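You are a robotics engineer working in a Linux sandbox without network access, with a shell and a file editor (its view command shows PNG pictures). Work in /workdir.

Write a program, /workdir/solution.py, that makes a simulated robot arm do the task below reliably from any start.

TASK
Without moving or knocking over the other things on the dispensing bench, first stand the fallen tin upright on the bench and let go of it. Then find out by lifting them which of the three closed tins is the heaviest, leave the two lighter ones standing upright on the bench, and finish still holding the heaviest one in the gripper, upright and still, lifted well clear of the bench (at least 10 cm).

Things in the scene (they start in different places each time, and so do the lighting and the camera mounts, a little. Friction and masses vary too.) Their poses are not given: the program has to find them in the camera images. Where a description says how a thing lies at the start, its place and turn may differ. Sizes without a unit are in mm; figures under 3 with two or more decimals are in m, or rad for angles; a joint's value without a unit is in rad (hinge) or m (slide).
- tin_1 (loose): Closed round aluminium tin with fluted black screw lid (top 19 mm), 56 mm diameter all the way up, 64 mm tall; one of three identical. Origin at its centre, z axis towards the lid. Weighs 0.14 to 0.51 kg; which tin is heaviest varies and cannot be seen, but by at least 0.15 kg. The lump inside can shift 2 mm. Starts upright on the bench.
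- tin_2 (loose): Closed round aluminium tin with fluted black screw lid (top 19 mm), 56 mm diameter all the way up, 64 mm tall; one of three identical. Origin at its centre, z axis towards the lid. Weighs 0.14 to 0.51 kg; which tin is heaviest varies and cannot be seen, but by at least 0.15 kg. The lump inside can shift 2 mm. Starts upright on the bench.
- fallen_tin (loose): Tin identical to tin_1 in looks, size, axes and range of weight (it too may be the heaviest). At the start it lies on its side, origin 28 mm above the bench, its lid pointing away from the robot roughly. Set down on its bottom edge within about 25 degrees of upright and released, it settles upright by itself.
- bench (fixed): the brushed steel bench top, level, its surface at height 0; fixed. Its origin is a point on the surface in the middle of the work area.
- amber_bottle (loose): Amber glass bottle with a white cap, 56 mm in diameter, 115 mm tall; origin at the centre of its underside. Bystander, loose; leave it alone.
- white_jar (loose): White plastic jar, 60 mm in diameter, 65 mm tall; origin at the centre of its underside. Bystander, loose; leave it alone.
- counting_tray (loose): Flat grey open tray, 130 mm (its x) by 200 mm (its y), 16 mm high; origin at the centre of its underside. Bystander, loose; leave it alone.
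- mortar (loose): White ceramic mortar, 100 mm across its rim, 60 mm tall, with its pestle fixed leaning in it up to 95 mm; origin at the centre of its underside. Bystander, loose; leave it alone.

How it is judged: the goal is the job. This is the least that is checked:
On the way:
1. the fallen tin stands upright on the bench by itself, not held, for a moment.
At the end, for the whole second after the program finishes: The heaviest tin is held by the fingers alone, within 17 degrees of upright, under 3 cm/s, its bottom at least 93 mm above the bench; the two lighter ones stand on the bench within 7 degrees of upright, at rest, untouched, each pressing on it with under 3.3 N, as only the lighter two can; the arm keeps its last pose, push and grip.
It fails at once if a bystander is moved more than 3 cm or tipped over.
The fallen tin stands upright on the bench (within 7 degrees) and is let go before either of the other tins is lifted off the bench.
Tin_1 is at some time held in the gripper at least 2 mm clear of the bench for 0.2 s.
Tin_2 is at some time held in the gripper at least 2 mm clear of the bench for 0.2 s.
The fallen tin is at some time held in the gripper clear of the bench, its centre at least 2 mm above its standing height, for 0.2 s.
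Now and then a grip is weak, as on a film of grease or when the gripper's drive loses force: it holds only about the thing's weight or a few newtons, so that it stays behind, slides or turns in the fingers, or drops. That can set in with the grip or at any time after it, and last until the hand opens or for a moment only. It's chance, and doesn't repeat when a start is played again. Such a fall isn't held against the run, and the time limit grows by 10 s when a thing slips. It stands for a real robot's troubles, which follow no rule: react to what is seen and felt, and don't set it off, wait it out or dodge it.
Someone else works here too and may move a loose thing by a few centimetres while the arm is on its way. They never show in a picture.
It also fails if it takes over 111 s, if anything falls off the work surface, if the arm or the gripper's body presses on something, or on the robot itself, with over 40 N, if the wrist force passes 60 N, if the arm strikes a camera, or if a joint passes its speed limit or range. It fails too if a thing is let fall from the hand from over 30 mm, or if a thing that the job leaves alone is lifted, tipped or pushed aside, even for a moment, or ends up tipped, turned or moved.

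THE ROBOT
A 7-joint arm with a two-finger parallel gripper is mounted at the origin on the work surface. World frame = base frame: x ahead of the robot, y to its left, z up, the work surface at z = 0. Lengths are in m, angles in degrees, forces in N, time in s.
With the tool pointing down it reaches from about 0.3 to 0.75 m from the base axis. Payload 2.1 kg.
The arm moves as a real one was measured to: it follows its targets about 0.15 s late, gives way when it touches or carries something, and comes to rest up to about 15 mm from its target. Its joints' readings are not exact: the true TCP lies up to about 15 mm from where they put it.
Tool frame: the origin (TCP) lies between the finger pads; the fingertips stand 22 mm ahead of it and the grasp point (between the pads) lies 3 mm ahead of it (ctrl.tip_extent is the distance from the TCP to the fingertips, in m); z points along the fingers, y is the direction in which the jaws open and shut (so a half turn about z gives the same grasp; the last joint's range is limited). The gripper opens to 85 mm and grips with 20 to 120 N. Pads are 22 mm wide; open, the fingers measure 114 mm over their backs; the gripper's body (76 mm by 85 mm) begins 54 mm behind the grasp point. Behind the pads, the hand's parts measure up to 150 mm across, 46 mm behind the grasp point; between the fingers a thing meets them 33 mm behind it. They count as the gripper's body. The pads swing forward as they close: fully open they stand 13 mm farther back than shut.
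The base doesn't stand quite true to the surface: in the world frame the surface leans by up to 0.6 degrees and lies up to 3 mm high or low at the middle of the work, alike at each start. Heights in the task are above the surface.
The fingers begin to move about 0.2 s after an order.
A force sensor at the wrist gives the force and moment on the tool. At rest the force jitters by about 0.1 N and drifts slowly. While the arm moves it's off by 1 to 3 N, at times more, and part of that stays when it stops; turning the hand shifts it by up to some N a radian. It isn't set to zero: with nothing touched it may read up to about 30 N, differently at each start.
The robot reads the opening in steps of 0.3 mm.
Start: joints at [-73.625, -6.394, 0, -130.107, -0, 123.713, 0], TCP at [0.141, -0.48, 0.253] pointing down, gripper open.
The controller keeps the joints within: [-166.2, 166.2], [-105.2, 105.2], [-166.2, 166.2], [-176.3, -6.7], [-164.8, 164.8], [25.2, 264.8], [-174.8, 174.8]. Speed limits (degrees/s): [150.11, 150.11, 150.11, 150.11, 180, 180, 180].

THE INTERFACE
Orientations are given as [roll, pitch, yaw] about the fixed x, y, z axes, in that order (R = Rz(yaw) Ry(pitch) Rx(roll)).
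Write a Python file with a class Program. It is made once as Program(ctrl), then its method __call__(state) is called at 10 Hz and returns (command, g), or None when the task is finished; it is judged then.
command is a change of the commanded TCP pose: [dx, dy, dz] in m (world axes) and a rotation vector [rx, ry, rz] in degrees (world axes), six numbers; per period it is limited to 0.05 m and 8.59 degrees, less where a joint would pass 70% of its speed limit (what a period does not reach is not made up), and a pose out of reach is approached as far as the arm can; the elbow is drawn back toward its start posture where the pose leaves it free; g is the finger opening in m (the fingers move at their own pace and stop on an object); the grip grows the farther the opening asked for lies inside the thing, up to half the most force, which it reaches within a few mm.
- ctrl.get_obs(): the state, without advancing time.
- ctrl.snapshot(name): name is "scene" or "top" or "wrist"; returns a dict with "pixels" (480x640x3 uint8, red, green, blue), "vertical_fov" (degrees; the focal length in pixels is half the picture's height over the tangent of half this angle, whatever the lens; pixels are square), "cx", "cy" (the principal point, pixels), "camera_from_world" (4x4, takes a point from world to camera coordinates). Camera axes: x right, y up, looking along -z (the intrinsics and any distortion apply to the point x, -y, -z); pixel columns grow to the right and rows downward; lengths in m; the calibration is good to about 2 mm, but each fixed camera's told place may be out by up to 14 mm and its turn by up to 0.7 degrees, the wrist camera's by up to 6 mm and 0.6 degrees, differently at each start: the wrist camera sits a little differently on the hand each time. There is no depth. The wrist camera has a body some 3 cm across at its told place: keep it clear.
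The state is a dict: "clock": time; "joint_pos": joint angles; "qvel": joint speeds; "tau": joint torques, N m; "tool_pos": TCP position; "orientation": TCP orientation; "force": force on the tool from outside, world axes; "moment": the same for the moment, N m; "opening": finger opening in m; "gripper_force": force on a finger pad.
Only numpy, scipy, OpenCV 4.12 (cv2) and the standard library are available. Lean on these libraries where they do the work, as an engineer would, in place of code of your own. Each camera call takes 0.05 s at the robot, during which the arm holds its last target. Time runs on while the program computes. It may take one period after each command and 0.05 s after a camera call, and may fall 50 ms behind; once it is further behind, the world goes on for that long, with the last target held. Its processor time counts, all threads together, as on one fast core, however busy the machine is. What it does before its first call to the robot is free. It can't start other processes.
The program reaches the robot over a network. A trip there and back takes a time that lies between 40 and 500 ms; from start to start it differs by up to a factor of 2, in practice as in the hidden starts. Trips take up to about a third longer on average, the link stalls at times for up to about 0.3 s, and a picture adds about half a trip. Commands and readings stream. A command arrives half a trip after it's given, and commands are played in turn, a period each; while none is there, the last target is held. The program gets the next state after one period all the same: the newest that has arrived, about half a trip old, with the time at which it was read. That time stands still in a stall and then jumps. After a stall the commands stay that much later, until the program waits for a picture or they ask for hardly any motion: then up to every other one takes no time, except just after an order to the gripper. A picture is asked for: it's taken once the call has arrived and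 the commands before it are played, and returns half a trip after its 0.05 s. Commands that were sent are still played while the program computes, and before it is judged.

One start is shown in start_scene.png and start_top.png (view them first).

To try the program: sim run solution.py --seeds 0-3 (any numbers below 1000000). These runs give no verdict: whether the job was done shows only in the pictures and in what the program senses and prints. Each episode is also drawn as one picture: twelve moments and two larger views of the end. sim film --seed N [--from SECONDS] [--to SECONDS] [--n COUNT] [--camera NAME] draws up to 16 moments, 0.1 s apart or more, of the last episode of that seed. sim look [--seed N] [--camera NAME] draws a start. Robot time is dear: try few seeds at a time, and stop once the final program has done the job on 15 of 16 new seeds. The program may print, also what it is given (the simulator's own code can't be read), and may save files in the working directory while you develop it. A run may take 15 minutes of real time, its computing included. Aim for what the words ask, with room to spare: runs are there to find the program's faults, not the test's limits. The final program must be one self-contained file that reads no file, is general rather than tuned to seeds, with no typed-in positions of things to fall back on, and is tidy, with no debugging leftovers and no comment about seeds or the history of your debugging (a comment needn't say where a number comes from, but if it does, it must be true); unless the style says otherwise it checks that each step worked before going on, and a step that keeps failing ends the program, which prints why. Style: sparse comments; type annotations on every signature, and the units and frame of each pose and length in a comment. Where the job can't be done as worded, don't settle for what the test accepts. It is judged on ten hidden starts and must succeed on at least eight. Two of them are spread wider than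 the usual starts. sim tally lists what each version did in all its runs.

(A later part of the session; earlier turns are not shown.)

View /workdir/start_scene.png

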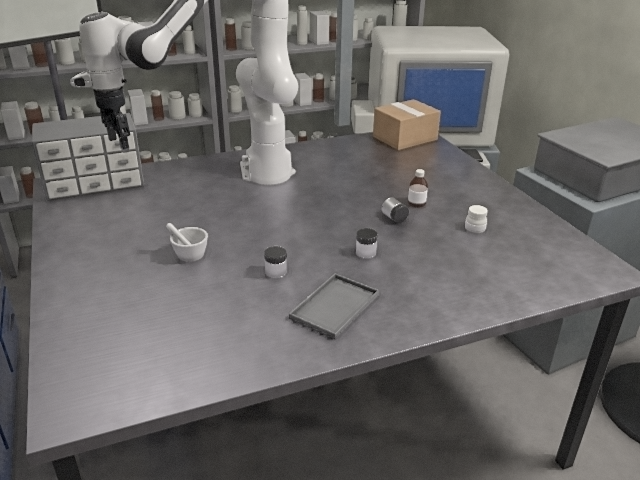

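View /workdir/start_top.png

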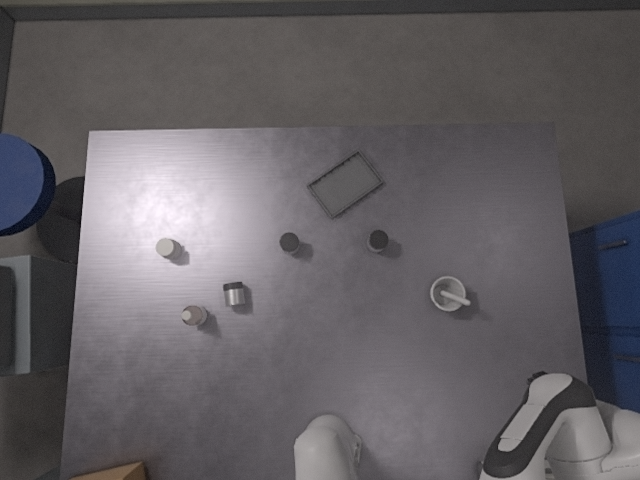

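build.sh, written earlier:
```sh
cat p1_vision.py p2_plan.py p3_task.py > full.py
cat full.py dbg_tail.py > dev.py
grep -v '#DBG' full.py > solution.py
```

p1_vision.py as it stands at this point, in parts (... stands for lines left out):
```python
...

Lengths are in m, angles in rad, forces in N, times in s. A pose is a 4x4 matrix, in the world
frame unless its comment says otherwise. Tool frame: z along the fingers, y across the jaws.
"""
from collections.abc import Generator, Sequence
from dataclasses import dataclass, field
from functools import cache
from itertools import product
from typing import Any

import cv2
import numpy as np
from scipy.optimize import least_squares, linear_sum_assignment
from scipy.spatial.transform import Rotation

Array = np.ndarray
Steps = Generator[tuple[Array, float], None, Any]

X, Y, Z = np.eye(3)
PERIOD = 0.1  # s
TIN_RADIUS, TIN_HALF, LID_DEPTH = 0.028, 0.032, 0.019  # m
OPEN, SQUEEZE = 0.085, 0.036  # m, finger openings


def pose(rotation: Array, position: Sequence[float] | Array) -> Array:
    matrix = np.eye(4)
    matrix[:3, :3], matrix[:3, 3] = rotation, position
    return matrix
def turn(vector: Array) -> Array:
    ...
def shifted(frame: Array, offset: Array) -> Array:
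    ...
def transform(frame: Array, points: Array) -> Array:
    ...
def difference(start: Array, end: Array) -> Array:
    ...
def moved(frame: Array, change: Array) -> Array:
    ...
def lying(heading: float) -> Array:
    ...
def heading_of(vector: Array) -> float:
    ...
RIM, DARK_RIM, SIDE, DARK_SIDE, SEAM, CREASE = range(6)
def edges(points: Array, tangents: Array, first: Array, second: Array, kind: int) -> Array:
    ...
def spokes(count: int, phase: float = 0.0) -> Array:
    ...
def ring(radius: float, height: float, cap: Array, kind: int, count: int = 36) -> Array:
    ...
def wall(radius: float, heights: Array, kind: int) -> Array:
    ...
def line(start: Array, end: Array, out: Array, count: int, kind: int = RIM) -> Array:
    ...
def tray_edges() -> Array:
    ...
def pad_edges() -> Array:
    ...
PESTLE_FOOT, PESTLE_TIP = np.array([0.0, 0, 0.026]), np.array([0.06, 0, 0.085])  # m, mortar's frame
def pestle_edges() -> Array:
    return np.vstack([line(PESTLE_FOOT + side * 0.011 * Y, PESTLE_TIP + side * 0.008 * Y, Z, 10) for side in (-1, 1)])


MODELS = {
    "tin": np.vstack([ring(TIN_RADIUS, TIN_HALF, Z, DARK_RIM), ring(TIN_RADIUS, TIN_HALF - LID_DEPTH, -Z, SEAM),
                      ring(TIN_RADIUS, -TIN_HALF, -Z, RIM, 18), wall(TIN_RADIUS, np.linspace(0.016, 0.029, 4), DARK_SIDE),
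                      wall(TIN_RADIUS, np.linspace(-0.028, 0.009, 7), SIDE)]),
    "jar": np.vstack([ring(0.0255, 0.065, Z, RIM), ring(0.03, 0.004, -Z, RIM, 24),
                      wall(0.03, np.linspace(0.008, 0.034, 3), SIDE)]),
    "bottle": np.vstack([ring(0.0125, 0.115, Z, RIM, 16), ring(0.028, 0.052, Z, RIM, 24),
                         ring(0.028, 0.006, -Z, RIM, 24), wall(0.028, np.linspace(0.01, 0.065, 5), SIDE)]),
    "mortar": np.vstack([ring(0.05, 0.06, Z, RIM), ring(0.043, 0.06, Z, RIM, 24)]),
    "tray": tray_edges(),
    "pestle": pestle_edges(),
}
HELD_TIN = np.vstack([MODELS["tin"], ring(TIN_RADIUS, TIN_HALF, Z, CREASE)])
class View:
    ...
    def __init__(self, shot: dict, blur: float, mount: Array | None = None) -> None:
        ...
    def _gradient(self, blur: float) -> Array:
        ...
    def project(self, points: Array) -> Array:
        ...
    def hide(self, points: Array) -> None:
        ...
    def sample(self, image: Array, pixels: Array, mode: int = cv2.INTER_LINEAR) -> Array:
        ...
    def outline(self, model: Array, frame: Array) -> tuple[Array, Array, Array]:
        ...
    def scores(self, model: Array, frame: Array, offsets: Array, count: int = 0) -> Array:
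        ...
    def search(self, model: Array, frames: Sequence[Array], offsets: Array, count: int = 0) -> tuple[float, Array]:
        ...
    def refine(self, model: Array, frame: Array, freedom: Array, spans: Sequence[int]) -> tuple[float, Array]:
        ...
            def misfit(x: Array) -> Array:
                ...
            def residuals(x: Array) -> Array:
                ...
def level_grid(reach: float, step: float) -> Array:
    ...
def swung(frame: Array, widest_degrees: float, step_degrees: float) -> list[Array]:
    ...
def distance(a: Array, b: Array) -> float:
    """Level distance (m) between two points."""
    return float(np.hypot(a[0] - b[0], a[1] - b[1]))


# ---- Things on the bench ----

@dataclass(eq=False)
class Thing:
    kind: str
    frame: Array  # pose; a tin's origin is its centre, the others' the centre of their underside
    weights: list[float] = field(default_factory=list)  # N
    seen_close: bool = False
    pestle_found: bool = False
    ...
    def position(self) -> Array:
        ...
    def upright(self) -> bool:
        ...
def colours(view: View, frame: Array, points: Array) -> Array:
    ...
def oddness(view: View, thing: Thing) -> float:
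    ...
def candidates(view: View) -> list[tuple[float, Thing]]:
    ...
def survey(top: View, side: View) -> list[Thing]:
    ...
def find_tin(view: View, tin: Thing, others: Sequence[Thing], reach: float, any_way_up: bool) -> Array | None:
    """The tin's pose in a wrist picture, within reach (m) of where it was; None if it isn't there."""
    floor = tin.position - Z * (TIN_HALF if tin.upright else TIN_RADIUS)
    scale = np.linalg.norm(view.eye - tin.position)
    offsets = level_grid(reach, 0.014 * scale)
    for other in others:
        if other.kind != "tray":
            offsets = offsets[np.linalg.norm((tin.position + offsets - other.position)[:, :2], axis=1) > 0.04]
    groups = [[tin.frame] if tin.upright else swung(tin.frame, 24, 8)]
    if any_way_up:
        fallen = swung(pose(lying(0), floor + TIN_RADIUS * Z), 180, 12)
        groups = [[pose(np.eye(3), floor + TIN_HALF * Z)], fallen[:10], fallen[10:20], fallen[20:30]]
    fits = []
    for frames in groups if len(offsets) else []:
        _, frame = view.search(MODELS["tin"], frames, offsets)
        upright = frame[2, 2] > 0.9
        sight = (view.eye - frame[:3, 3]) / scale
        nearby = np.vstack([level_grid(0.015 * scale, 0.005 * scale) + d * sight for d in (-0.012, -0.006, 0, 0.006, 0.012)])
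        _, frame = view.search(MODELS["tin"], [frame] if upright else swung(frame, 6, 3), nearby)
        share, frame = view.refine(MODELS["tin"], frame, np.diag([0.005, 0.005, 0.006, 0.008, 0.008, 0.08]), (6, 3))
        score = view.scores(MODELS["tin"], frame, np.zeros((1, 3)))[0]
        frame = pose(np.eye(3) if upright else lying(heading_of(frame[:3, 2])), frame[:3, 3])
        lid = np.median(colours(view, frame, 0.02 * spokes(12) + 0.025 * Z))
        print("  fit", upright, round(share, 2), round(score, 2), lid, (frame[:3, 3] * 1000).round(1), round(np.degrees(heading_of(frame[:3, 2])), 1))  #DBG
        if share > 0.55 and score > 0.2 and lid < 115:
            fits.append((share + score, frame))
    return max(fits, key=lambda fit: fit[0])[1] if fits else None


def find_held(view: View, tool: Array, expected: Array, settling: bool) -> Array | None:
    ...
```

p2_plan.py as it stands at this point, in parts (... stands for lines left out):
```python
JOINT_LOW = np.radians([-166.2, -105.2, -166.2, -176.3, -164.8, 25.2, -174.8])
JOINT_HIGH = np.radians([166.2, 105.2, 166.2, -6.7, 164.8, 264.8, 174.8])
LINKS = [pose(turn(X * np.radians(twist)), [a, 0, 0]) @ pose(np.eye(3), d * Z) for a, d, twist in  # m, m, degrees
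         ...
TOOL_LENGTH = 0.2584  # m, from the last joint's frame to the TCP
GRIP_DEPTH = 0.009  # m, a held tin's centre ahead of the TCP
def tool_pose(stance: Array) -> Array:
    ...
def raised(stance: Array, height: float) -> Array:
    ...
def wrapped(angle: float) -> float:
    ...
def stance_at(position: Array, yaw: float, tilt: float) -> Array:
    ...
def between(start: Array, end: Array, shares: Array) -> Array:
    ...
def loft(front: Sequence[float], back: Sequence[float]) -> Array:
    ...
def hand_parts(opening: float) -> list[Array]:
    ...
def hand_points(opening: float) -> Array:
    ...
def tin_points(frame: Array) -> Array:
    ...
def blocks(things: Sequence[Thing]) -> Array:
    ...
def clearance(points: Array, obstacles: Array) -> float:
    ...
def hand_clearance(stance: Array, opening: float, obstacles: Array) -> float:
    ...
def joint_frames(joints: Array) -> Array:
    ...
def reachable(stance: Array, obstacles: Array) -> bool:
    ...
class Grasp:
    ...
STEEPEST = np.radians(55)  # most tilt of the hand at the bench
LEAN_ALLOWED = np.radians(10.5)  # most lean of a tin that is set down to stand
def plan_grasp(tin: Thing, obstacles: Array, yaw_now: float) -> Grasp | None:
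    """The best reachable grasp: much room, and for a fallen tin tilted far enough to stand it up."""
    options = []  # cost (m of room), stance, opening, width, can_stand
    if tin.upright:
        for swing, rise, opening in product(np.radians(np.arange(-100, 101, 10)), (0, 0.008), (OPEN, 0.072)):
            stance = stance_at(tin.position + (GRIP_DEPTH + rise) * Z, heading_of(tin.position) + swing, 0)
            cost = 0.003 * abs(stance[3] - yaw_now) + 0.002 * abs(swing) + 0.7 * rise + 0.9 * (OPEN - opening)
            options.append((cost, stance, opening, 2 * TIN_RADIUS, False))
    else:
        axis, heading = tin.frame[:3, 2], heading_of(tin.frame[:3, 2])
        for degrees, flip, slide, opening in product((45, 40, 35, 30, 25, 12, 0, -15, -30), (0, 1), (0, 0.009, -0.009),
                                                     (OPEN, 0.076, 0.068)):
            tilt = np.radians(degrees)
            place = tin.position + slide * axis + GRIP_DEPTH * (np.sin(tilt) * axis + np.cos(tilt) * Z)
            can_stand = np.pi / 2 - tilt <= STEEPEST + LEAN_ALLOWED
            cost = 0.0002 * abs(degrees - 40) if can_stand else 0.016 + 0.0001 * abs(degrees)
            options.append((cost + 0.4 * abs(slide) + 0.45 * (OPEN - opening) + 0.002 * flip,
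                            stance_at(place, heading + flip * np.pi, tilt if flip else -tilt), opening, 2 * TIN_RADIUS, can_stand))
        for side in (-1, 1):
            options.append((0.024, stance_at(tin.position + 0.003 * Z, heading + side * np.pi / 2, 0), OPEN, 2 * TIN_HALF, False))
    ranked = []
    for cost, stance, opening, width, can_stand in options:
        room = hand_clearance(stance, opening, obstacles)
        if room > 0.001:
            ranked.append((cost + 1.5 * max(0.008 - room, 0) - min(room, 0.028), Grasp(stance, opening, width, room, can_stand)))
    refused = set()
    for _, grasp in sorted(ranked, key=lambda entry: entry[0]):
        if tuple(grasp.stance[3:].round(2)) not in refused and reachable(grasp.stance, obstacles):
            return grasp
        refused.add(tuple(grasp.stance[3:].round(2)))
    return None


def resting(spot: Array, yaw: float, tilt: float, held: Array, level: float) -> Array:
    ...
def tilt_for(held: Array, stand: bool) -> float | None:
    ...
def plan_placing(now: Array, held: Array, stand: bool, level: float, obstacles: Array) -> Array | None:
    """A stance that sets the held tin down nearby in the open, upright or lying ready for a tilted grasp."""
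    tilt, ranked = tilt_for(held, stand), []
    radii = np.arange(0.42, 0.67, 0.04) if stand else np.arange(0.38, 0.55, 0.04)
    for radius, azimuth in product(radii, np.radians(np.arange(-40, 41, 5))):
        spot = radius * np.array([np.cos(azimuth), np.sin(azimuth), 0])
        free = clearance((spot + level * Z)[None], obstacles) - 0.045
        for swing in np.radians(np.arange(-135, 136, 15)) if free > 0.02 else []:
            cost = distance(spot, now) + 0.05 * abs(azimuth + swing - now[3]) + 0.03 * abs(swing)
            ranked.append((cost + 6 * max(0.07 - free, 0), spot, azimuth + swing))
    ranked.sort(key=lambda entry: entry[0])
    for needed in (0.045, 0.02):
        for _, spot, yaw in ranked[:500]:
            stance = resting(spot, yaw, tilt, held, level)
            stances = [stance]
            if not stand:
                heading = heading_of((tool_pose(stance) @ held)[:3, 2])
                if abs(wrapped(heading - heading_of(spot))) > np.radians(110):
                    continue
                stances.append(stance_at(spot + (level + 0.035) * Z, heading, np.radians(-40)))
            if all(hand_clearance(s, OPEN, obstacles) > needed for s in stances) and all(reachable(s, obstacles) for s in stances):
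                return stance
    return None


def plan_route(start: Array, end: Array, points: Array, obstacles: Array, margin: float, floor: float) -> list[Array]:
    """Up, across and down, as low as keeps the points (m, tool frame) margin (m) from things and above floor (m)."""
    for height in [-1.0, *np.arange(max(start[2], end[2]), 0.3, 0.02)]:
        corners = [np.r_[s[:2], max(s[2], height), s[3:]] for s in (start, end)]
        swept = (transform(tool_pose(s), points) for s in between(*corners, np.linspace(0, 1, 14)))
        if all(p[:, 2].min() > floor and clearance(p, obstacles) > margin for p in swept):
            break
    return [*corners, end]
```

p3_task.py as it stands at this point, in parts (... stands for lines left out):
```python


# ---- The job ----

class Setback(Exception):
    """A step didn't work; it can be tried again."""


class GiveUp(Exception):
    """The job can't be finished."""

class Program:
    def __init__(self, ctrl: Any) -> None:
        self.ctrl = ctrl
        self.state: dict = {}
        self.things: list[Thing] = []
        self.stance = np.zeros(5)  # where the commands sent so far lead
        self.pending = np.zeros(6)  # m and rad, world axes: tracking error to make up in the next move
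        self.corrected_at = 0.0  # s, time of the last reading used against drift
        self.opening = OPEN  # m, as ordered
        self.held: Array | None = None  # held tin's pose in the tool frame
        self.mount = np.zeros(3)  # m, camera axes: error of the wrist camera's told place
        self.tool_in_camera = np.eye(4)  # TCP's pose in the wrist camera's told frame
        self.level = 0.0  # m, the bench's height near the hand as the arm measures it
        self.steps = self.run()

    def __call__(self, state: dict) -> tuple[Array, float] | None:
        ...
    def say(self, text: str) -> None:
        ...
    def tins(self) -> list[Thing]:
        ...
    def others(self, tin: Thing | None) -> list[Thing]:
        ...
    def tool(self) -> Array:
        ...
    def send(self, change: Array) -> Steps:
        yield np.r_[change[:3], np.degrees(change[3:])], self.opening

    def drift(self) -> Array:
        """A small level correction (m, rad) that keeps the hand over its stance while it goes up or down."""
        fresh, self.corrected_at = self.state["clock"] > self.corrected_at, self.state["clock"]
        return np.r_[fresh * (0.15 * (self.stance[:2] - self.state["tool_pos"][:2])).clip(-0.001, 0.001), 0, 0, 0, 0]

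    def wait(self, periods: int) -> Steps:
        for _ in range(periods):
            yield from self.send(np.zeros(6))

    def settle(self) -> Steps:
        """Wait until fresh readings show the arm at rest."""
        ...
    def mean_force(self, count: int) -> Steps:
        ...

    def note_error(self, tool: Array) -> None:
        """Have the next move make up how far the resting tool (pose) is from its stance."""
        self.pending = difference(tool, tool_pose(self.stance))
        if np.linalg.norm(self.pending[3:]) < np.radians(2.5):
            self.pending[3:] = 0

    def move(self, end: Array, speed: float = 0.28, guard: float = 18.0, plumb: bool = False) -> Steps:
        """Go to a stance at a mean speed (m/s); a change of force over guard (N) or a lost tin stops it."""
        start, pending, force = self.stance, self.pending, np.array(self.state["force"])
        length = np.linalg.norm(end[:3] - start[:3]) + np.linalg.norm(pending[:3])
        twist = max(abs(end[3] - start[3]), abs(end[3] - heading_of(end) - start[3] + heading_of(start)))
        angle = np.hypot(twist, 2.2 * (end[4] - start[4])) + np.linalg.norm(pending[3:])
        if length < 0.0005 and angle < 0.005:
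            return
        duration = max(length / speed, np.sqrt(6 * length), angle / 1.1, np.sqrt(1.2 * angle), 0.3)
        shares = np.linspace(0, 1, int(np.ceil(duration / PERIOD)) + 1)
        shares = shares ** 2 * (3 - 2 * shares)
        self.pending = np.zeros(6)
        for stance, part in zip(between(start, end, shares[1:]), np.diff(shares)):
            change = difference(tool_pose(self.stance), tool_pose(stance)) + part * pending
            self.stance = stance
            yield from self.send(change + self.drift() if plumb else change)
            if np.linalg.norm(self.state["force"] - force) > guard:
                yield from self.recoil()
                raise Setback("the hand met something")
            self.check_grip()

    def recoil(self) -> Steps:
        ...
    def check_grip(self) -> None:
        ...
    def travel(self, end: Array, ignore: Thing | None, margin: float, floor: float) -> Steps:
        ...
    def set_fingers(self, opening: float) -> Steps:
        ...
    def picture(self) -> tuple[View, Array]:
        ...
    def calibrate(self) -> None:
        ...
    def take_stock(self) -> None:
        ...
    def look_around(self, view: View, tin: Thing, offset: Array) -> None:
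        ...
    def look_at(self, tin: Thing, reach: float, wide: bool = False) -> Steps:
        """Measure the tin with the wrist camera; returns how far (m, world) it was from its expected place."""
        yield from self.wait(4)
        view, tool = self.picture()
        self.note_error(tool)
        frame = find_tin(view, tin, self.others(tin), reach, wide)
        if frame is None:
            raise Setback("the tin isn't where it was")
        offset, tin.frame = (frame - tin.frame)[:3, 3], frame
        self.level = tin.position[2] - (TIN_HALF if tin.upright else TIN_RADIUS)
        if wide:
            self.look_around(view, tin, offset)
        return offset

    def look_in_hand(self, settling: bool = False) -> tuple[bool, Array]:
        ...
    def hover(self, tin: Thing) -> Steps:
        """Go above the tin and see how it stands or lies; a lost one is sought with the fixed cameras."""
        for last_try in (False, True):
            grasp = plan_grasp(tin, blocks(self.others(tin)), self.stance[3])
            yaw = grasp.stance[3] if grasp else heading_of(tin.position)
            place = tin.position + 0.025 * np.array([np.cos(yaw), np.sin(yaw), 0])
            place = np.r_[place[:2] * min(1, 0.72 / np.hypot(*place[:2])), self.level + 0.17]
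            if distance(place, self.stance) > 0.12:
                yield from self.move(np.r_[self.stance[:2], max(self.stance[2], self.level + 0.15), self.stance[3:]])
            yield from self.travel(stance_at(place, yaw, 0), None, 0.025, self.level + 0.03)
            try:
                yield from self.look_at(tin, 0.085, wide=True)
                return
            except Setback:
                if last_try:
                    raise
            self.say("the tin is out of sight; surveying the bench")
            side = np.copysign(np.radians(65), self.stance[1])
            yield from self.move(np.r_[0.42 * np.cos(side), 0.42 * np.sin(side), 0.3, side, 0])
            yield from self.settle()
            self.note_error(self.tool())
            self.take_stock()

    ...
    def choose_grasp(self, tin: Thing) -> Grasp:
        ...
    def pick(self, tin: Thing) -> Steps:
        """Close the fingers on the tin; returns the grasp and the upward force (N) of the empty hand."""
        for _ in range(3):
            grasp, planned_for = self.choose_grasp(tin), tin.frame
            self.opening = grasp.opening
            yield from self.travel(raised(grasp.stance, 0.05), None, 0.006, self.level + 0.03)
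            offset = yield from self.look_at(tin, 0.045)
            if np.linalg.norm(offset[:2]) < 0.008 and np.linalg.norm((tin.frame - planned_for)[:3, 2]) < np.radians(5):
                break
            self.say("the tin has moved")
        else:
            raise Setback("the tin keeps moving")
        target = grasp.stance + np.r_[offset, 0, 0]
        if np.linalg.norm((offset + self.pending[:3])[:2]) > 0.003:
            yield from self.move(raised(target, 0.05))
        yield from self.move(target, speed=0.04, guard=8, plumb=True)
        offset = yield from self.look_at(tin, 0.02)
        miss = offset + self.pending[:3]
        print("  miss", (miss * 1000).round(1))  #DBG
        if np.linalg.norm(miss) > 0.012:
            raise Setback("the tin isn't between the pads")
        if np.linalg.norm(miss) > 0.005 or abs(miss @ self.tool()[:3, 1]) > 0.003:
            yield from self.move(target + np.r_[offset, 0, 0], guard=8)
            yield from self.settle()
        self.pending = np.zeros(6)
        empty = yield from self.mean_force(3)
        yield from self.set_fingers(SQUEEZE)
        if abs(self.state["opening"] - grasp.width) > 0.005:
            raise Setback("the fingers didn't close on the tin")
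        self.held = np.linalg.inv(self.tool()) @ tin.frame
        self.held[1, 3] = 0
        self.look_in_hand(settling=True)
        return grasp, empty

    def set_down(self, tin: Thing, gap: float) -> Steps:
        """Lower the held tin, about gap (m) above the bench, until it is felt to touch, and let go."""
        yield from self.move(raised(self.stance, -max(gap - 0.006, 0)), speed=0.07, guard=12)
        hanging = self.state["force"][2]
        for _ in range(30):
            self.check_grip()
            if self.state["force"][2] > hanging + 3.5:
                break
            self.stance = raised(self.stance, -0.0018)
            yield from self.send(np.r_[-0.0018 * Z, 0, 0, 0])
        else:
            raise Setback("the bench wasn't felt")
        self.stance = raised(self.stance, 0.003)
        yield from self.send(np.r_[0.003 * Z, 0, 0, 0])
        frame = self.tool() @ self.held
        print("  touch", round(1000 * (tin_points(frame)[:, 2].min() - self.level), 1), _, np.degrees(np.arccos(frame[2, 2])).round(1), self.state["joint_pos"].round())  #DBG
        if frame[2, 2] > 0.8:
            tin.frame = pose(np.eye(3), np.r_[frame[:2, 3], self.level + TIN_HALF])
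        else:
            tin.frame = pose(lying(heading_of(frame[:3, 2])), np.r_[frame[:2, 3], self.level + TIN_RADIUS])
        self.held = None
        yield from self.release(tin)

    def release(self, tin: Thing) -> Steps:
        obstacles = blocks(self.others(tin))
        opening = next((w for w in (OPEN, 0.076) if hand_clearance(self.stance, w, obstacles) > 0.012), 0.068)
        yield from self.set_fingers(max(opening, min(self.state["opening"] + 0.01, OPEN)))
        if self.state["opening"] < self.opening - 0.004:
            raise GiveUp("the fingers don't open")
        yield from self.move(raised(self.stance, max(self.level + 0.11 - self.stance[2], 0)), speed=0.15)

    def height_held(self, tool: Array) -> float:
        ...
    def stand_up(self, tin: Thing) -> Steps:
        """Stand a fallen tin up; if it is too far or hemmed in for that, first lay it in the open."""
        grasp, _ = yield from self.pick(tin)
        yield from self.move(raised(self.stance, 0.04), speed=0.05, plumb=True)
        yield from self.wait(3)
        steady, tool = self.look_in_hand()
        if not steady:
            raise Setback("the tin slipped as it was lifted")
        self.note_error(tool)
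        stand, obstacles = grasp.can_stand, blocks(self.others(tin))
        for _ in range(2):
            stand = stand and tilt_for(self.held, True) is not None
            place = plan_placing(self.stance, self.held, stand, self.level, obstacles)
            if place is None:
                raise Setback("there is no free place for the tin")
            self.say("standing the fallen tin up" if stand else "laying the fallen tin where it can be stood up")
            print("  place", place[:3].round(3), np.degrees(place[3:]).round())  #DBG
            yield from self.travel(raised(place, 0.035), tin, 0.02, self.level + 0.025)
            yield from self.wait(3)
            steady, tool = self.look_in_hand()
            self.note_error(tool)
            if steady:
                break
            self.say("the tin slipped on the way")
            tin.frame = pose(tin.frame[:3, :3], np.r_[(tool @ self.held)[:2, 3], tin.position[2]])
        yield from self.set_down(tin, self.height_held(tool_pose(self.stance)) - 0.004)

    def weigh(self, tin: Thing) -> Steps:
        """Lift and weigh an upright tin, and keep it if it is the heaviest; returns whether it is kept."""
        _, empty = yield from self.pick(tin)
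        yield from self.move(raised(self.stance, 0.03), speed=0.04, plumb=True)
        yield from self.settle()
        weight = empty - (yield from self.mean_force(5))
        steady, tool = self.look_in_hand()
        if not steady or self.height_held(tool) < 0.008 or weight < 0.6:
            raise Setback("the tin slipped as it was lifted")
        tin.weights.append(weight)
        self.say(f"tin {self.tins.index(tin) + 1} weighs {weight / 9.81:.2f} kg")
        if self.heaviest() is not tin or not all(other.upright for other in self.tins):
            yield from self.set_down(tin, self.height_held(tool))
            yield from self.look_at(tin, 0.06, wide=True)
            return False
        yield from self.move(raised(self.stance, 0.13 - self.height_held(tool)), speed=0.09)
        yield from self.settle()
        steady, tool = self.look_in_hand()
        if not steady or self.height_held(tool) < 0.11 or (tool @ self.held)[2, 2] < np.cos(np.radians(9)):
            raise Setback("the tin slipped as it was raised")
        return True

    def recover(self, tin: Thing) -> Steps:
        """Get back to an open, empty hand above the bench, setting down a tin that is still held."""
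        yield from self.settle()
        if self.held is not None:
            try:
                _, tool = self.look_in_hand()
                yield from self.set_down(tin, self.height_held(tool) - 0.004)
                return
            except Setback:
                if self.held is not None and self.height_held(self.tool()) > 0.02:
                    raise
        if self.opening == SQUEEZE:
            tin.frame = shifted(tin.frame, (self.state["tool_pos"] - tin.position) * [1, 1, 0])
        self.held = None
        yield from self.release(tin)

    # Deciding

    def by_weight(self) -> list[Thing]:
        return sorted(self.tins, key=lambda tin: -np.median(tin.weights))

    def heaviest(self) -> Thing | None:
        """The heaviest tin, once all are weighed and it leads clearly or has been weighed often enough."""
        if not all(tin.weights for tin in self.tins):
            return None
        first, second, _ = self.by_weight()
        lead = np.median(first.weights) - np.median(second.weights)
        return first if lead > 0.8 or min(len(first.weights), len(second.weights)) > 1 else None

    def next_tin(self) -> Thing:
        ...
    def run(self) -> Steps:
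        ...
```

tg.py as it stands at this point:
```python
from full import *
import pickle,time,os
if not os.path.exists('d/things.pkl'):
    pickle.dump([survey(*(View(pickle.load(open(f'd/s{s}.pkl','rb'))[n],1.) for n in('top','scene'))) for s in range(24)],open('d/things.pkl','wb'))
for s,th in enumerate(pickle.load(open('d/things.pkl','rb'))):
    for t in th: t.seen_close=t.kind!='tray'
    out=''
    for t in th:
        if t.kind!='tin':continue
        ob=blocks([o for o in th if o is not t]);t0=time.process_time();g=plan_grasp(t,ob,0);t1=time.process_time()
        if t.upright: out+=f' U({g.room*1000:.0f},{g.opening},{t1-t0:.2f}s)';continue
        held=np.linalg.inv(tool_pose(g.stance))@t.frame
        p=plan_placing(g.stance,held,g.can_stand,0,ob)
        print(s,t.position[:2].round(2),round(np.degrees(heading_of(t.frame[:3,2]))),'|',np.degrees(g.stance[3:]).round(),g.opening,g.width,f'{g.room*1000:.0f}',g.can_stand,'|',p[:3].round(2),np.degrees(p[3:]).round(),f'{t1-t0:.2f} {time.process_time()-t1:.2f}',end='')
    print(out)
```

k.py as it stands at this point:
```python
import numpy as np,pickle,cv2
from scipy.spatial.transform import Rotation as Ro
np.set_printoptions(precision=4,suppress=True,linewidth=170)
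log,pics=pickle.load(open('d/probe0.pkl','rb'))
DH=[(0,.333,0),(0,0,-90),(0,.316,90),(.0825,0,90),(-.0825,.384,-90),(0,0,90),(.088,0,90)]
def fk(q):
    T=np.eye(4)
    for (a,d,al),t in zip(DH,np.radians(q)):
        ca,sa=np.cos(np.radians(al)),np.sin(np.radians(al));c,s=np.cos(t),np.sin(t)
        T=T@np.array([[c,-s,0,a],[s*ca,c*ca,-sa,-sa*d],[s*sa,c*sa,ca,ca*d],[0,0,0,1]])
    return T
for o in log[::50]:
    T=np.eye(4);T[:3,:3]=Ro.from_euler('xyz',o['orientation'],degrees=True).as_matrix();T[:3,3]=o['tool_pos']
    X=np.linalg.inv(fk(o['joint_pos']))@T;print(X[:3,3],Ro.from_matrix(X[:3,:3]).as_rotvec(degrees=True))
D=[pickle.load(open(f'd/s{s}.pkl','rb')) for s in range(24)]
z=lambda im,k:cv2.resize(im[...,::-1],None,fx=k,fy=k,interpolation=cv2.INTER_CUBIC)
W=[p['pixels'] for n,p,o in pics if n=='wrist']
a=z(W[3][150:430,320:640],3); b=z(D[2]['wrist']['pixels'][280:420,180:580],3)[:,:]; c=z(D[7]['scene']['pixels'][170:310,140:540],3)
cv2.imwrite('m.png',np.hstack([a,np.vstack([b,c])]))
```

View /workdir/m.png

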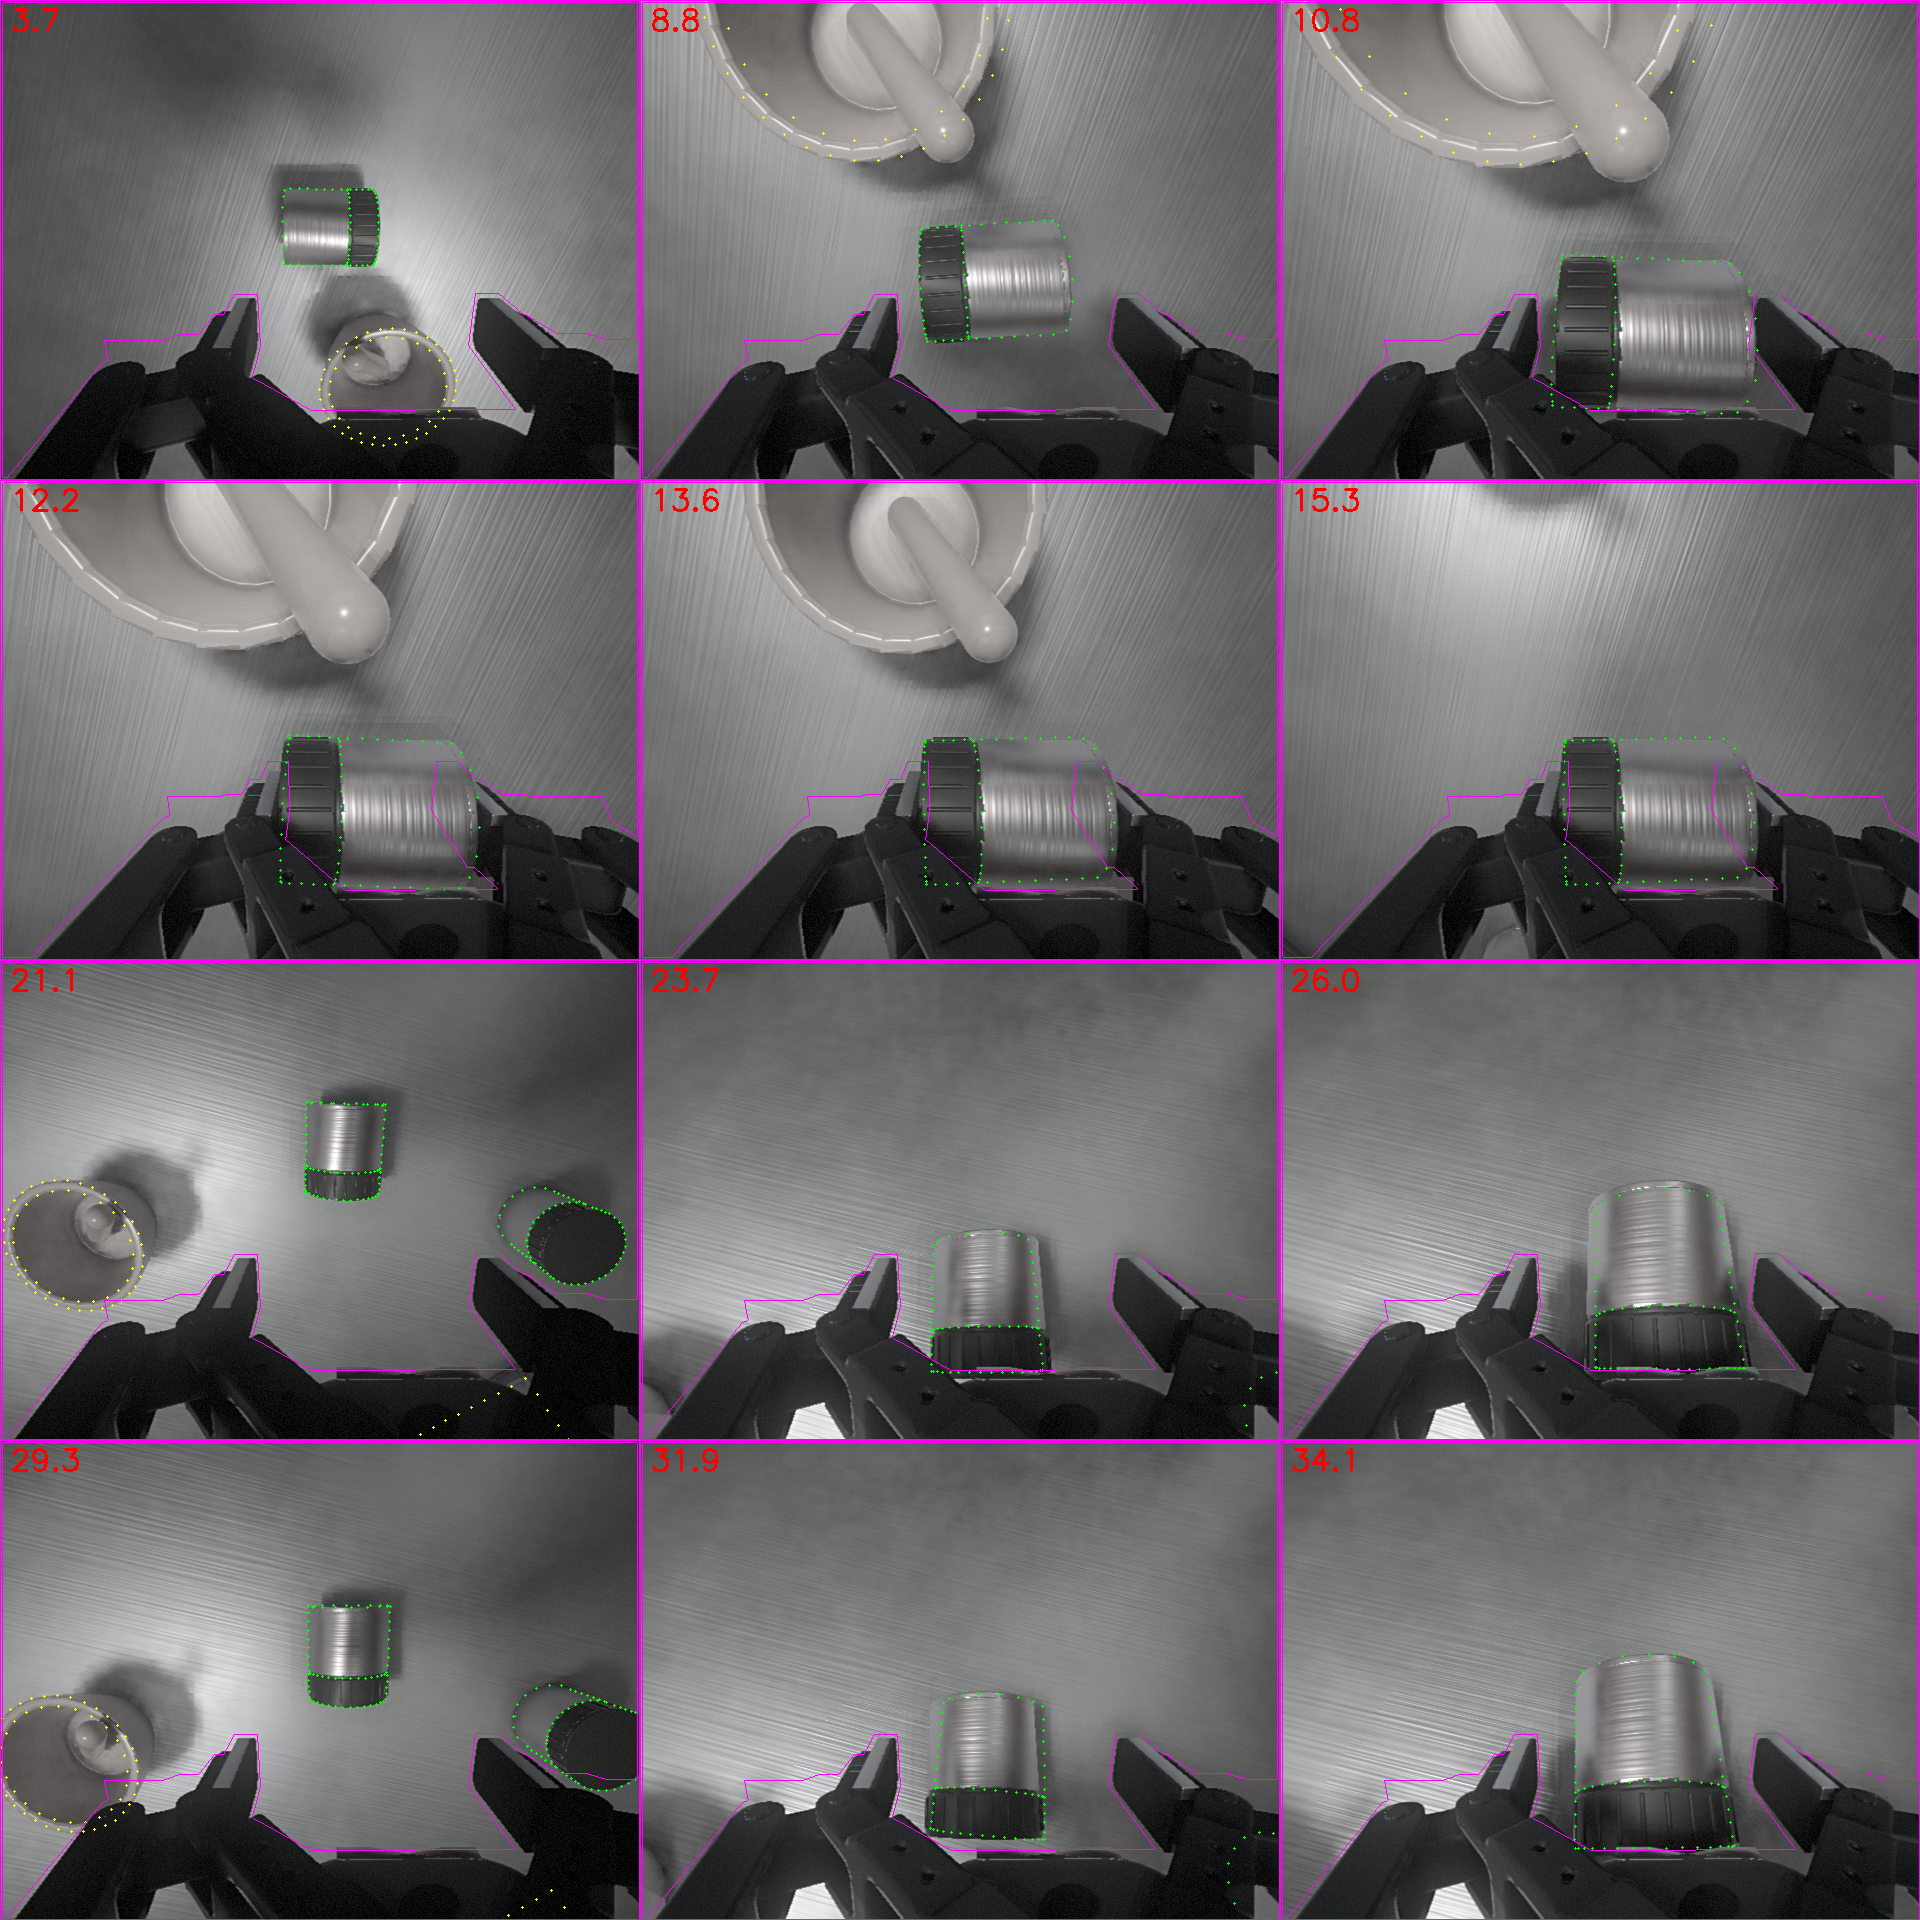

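```bash
cd /workdir; python3 - <<'E'
def sub(s,a,b,n=1):
    assert s.count(a)>=1,a
    return s.replace(a,b)
s=open('p1_vision.py').read()
s=sub(s,'''wall(TIN_RADIUS, np.linspace(0.016, 0.029, 4), DARK_SIDE),
                      wall(TIN_RADIUS, np.linspace(-0.028, 0.009, 7), SIDE)''','''wall(TIN_RADIUS, np.linspace(0.015, 0.029, 8), DARK_SIDE),
                      wall(TIN_RADIUS, np.linspace(-0.028, 0.009, 6), SIDE)''')
s=sub(s,'''    groups = [[tin.frame] if tin.upright else swung(tin.frame, 24, 8)]
    if any_way_up:
''','''    groups, depths = [[tin.frame] if tin.upright else swung(tin.frame, 24, 8)], np.linspace(-0.003, 0.003, 3)
    if any_way_up:
        depths = np.linspace(-0.012, 0.012, 5)
''')
s=sub(s,"for d in (-0.012, -0.006, 0, 0.006, 0.012)]","for d in depths]")
s=sub(s,"np.diag([0.005, 0.005, 0.006, 0.008, 0.008, 0.08]), (6, 3)","np.diag([0.005, 0.005, depths[-1] / 2, 0.008, 0.008, 0.08]), (6, 4, 3)")
s=sub(s,"    seen_close: bool = False\n","    seems_heavy: bool = False\n    seen_close: bool = False\n")
s=sub(s,"OPEN, SQUEEZE =","HEAVY = 3.3  # N, only the heaviest tin weighs more\nOPEN, SQUEEZE =")
open('p1_vision.py','w').write(s)

s=open('p2_plan.py').read()
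s=sub(s,"cost = 0.003 * abs(stance[3] - yaw_now) + 0.002 * abs(swing)","cost = 0.002 * abs(swing)")
s=sub(s,"            ranked.append((cost + 1.5 * max","            cost += 0.003 * abs(stance[3] - yaw_now)\n            ranked.append((cost + 1.5 * max")
s=sub(s,"+ 0.03 * abs(swing)","+ (0.2 if stand else 0.03) * abs(swing)")
s=sub(s,'''stances.append(stance_at(spot''','''stances.append(stance_at(spot''')
i=s.index('def plan_route')
s=s[:i]+'''def plan_route(start: Array, end: Array, points: Array, obstacles: Array, margin: float, floor: float) -> list[Array]:
    """Up, across and down, as low as keeps the points (m, tool frame) margin (m) from things and above floor (m)."""
    route = [start, end]
    # Swinging outwards straightens the wrist, where turning as well would whip its joints round.
    outward = max(route, key=lambda s: s[4])
    turning = abs(end[3] - heading_of(end) - start[3] + heading_of(start)) > 0.2
    if turning and outward[4] > 0.3 and min(start[4], end[4]) < 0.1:
        route.insert(1, np.r_[outward[:2], (start[2] + end[2]) / 2, outward[3], 0])
    margin = min(margin, *(max(0.8 * clearance(transform(tool_pose(s), points), obstacles), 0.004) for s in (start, end)))
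    for height in [-1.0, *np.arange(max(start[2], end[2]), 0.3, 0.02)]:
        corners = [np.r_[s[:2], max(s[2], height), s[3:]] for s in route]
        swept = (transform(tool_pose(s), points) for a, b in pairwise(corners) for s in between(a, b, np.linspace(0, 1, 16)))
        if all(p[:, 2].min() > floor and clearance(p, obstacles) > margin for p in swept):
            break
    return [*corners, end]
'''
open('p2_plan.py','w').write(s)
s=open('p1_vision.py').read();open('p1_vision.py','w').write(s.replace("import product","import pairwise, product"))

s=open('p3_task.py').read()
s=sub(s,"speed: float = 0.28","speed: float = 0.31")
s=sub(s,'''        self.pending = np.zeros(6)
        for stance, part in zip(between(start, end, shares[1:]), np.diff(shares)):
            change = difference(tool_pose(self.stance), tool_pose(stance)) + part * pending
            self.stance = stance
''','''        self.pending = np.zeros(6)
        for stance, part in zip(between(start, end, shares[1:]), np.diff(shares)):
            change = difference(tool_pose(self.stance), tool_pose(stance)) + part * pending
            change += self.slack(change[2])
            self.stance = stance
''')
s=sub(s,'''    def wait(self''','''    def slack(self, climb: float) -> Array:
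        """Joint friction throws the hand outwards as it starts to climb (m), and back as it sinks: the step against that."""
        before, self.slack_taken = self.slack_taken, float(np.clip(self.slack_taken + 0.45 * climb, 0, SLACK))
        return np.r_[(before - self.slack_taken) * self.stance[:2] / np.hypot(*self.stance[:2]), 0, 0, 0, 0]

    def wait(self''')
s=sub(s,"        self.opening = OPEN  #","        self.slack_taken = 0.0  # m, towards the base\n        self.opening = OPEN  #")
s=sub(s,"class Setback(","SLACK = 0.008  # m\n\n\nclass Setback(")
s=sub(s,"None, 0.006, self.level + 0.03)","None, 0.018, self.level + 0.03)")
s=sub(s,"        yield from self.wait(4)\n        view","        yield from self.wait(3 if wide else 4)\n        view")
s=sub(s,'''        empty = yield from self.mean_force(3)
        yield from self.set_fingers(SQUEEZE)''','''        empty = yield from self.mean_force(2)
        yield from self.set_fingers(SQUEEZE)''')
s=sub(s,"np.linalg.norm(miss) > 0.012","np.linalg.norm(miss) > 0.015")
i=s.index('    def set_down');j=s.index('        frame = self.tool() @ self.held')
s=s[:i]+'''    def set_down(self, tin: Thing, gap: float) -> Steps:
        """Lower the held tin, about gap (m) above the bench, until it is felt to touch, and let go."""
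        hanging, lowered, pending = self.state["force"][2], 0.0, self.pending * [1, 1, 0, 1, 1, 1]
        while lowered < max(gap, 0) + 0.03:
            self.check_grip()
            step = float(np.clip(0.5 * (gap - 0.002 - lowered), 0.0018, 0.007))
            if self.state["force"][2] > hanging + (3.5 if step < 0.002 else 6):
                break
            lowered, self.stance, pending = lowered + step, raised(self.stance, -step), 0.7 * pending
            yield from self.send(np.r_[-step * Z, 0, 0, 0] + self.slack(-step) + pending * 0.3 / 0.7)
        self.pending = np.zeros(6)
        self.stance = raised(self.stance, 2 * step)
        yield from self.send(np.r_[2 * step * Z, 0, 0, 0])
'''+s[j:]
s=sub(s,"- self.level), 1), _, np","- self.level), 1), round(1000 * (lowered - gap)), np")
s=sub(s,"max(self.level + 0.11 - self.stance[2], 0)), speed=0.15)","max(self.level + 0.15 - self.stance[2], 0)), speed=0.13)")
s=sub(s,'''        grasp, _ = yield from self.pick(tin)''','''        grasp, empty = yield from self.pick(tin)''')
s=sub(s,'''        self.note_error(tool)
        stand, obst''','''        self.note_error(tool)
        tin.seems_heavy = empty - self.state["force"][2] > HEAVY
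        stand, obst''')
s=sub(s,"self.height_held(tool_pose(self.stance)) - 0.004)","self.height_held(tool))")
s=sub(s,'''        yield from self.settle()
        weight = empty - (yield from self.mean_force(5))''','''        yield from self.wait(5)
        weight = empty - (yield from self.mean_force(5))''')
s=sub(s,'''            raise Setback("the tin slipped as it was raised")
''','''            raise Setback("the tin slipped as it was raised")
        if self.state["gripper_force"] < 20:
            raise Setback("the grip is too weak to keep holding the tin")
''')
s=sub(s,'''            try:
                _, tool = self.look_in_hand()
                yield from self.set_down(tin, self.height_held(tool) - 0.004)
                return
            except Setback:
                if self.held is not None and self.height_held(self.tool()) > 0.02:
                    raise
        if self.opening == SQUEEZE:
            tin.frame = shifted(tin.frame, (self.state["tool_pos"] - tin.position) * [1, 1, 0])
        self.held = None
''','''            _, tool = self.look_in_hand()
            yield from self.set_down(tin, self.height_held(tool))
            return
        if self.opening == SQUEEZE:
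            tin.frame = shifted(tin.frame, (self.state["tool_pos"] - tin.position) * [1, 1, 0])
''')
i=s.index('    def heaviest');j=s.index('    def run(')
s=s[:i]+'''    def doubtful(self) -> list[Thing]:
        """The tins that still need weighing: those never weighed, or once more if the result is unclear."""
        if not all(tin.weights for tin in self.tins):
            return [tin for tin in self.tins if not tin.weights]
        order = self.by_weight()
        first, second = (np.median(tin.weights) for tin in order[:2])
        suspects = order if first < HEAVY - 0.2 else order[:2] if first - second < 0.8 else []
        return [tin for tin in suspects if len(tin.weights) < 2]

    def next_tin(self) -> Thing:
        """A fallen tin comes first. One that seems heavy is weighed last, so that it needn't be put back."""
        due = [tin for tin in self.tins if not tin.upright] or self.doubtful() or self.by_weight()[:1]
        return min(due, key=lambda tin: (tin.seems_heavy, distance(tin.position, self.stance)))

'''+s[j:]
s=sub(s,"if self.heaviest() is not tin or not all(other.upright for other in self.tins):","if self.doubtful() or self.next_tin() is not tin:")
open('p3_task.py','w').write(s)
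E
sh build.sh; cat > tf.py <<'E'
from full import *
import pickle,sys,io,contextlib
for sd in sys.argv[1:]:
  log,pics=pickle.load(open(f'd/r{sd}.pkl','rb'))
  W=[p for p in pics if p[0]=='wrist']
  T0=pose(Rotation.from_euler('xyz',log[0][0]['orientation'],degrees=True).as_matrix(),log[0][0]['tool_pos']);tic=W[0][1]['camera_from_world']@T0
  prev=None
  for k,(n,p,o,th,held,m) in enumerate(W[1:]):
    if held is not None: continue
    T=[Thing(*t) for t in th];tin=min([t for t in T if t.kind=='tin'],key=lambda t:distance(t.position,o['tool_pos']))
    if tin.upright: continue
    v=View(p,3.,m);tool=np.linalg.inv(p['camera_from_world'])@tic
    for part in hand_parts(round(float(np.clip(o['opening'],0,OPEN)),3)): v.hide(transform(tool,part))
    wide=tool[2,3]>.13
    if not wide: tin.frame=prev
    b=io.StringIO()
    with contextlib.redirect_stdout(b): prev=find_tin(v,tin,[t for t in T if t is not tin],.085 if wide else .045,wide)
    print(sd,round(o['clock'],1),wide,max(b.getvalue().strip().split('\n'),key=lambda l:float(l.split()[2])+float(l.split()[3])))
E
python3 tf.py 0 1 4 15
cat > tv2.py <<'E'
from full import *
import pickle
old=pickle.load(open('d/things.pkl','rb'))
for s in range(24):
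    d=pickle.load(open(f'd/s{s}.pkl','rb'));th=survey(View(d['top'],1.),View(d['scene'],1.))
    print(s,[round(1000*min(np.linalg.norm(t.position-o.position)+.03*np.linalg.norm((t.frame-o.frame)[:3,2]) for t in th if t.kind==o.kind)) for o in old[s] if o.kind=='tin'],len(th),end='; ')
E
python3 tv2.py
```

```text
0 5.3 True   fit False 0.86 0.51 29.0 [505.4 206.2  33.3] -42.9
0 9.4 False fit False 0.63 0.58 18.5 [504.5 206.3  32.4] -39.2
0 11.8 False fit False 0.74 0.49 18.0 [498.8 201.4  27.3] -40.6
0 22.7 True   fit False 0.85 0.57 45.5 [401.  228.6  36.2] -45.5
0 25.4 False fit False 0.57 0.48 25.5 [398.9 226.2  29.7] -47.1
0 28.0 False fit False 0.8 0.53 23.0 [397.9 227.6  28.8] -45.5
1 5.4 True   fit False 0.74 0.48 54.5 [448.8 294.7  38.8] 22.7
1 8.1 False fit False 0.82 0.51 46.0 [451.9 293.6  34.5] 22.7
1 10.4 False fit False 0.93 0.37 33.0 [450.9 294.8  35.1] 22.5
4 5.4 True   fit False 0.9 0.54 51.0 [697.5  82.5  31.2] 1.1
4 8.2 False fit False 0.9 0.63 45.0 [695.8  82.2  34.4] 1.8
4 10.6 False fit False 0.87 0.38 45.0 [694.8  83.8  34.2] 1.7
4 21.3 True   fit False 0.95 0.63 58.0 [532.4  42.3  34.2] 5.4
4 23.9 False fit False 0.93 0.38 30.0 [534.   41.6  35.3] 5.4
4 25.9 False fit False 0.95 0.38 22.5 [533.6  42.6  35.6] 5.1
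15 3.7 True   fit False 0.97 0.63 69.0 [ 492.9 -347.4   33.2] 20.1
15 8.8 False fit False 0.79 0.58 61.5 [ 497.7 -346.5   35.3] 17.9
15 10.8 False fit False 0.69 0.44 52.0 [ 497.7 -345.    33.8] 18.4
15 21.1 True   fit False 0.96 0.6 66.5 [ 461.1 -272.6   34. ] 13.8
15 23.7 False fit False 0.9 0.41 34.0 [ 464.  -273.    38.5] 14.9
15 26.0 False fit False 0.71 0.42 39.0 [ 459.9 -270.    31.5] 16.1
15 29.3 True   fit False 0.91 0.62 62.0 [ 461.  -272.3   35.1] 14.4
15 31.9 False fit False 0.8 0.62 42.0 [ 464.1 -273.    39.1] 14.5
15 34.1 False fit False 0.69 0.49 37.0 [ 460.7 -269.1   31.3] 13.7
0 [0, 0, 0] 7; 1 [0, 0, 0] 7; 2 [0, 2, 0] 7; 3 [2, 0, 1] 7; 4 [0, 0, 0] 7; 5 [0, 0, 1] 7; 6 [0, 0, 1] 7; 7 [0, 0, 4] 7; 8 [0, 0, 2] 7; 9 [0, 0, 1] 7; 10 [0, 0, 0] 7; 11 [0, 0, 0] 7; 12 [0, 0, 3] 7; 13 [0, 0, 0] 7; 14 [0, 0, 0] 7; 15 [0, 0, 0] 7; 16 [1, 0, 1] 7; 17 [0, 0, 1] 7; 18 [0, 0, 0] 7; 19 [0, 0, 2] 7; 20 [2, 1, 2] 7; 21 [1, 0, 0] 7; 22 [0, 1, 0] 7; 23 [0, 2, 0] 7;
```

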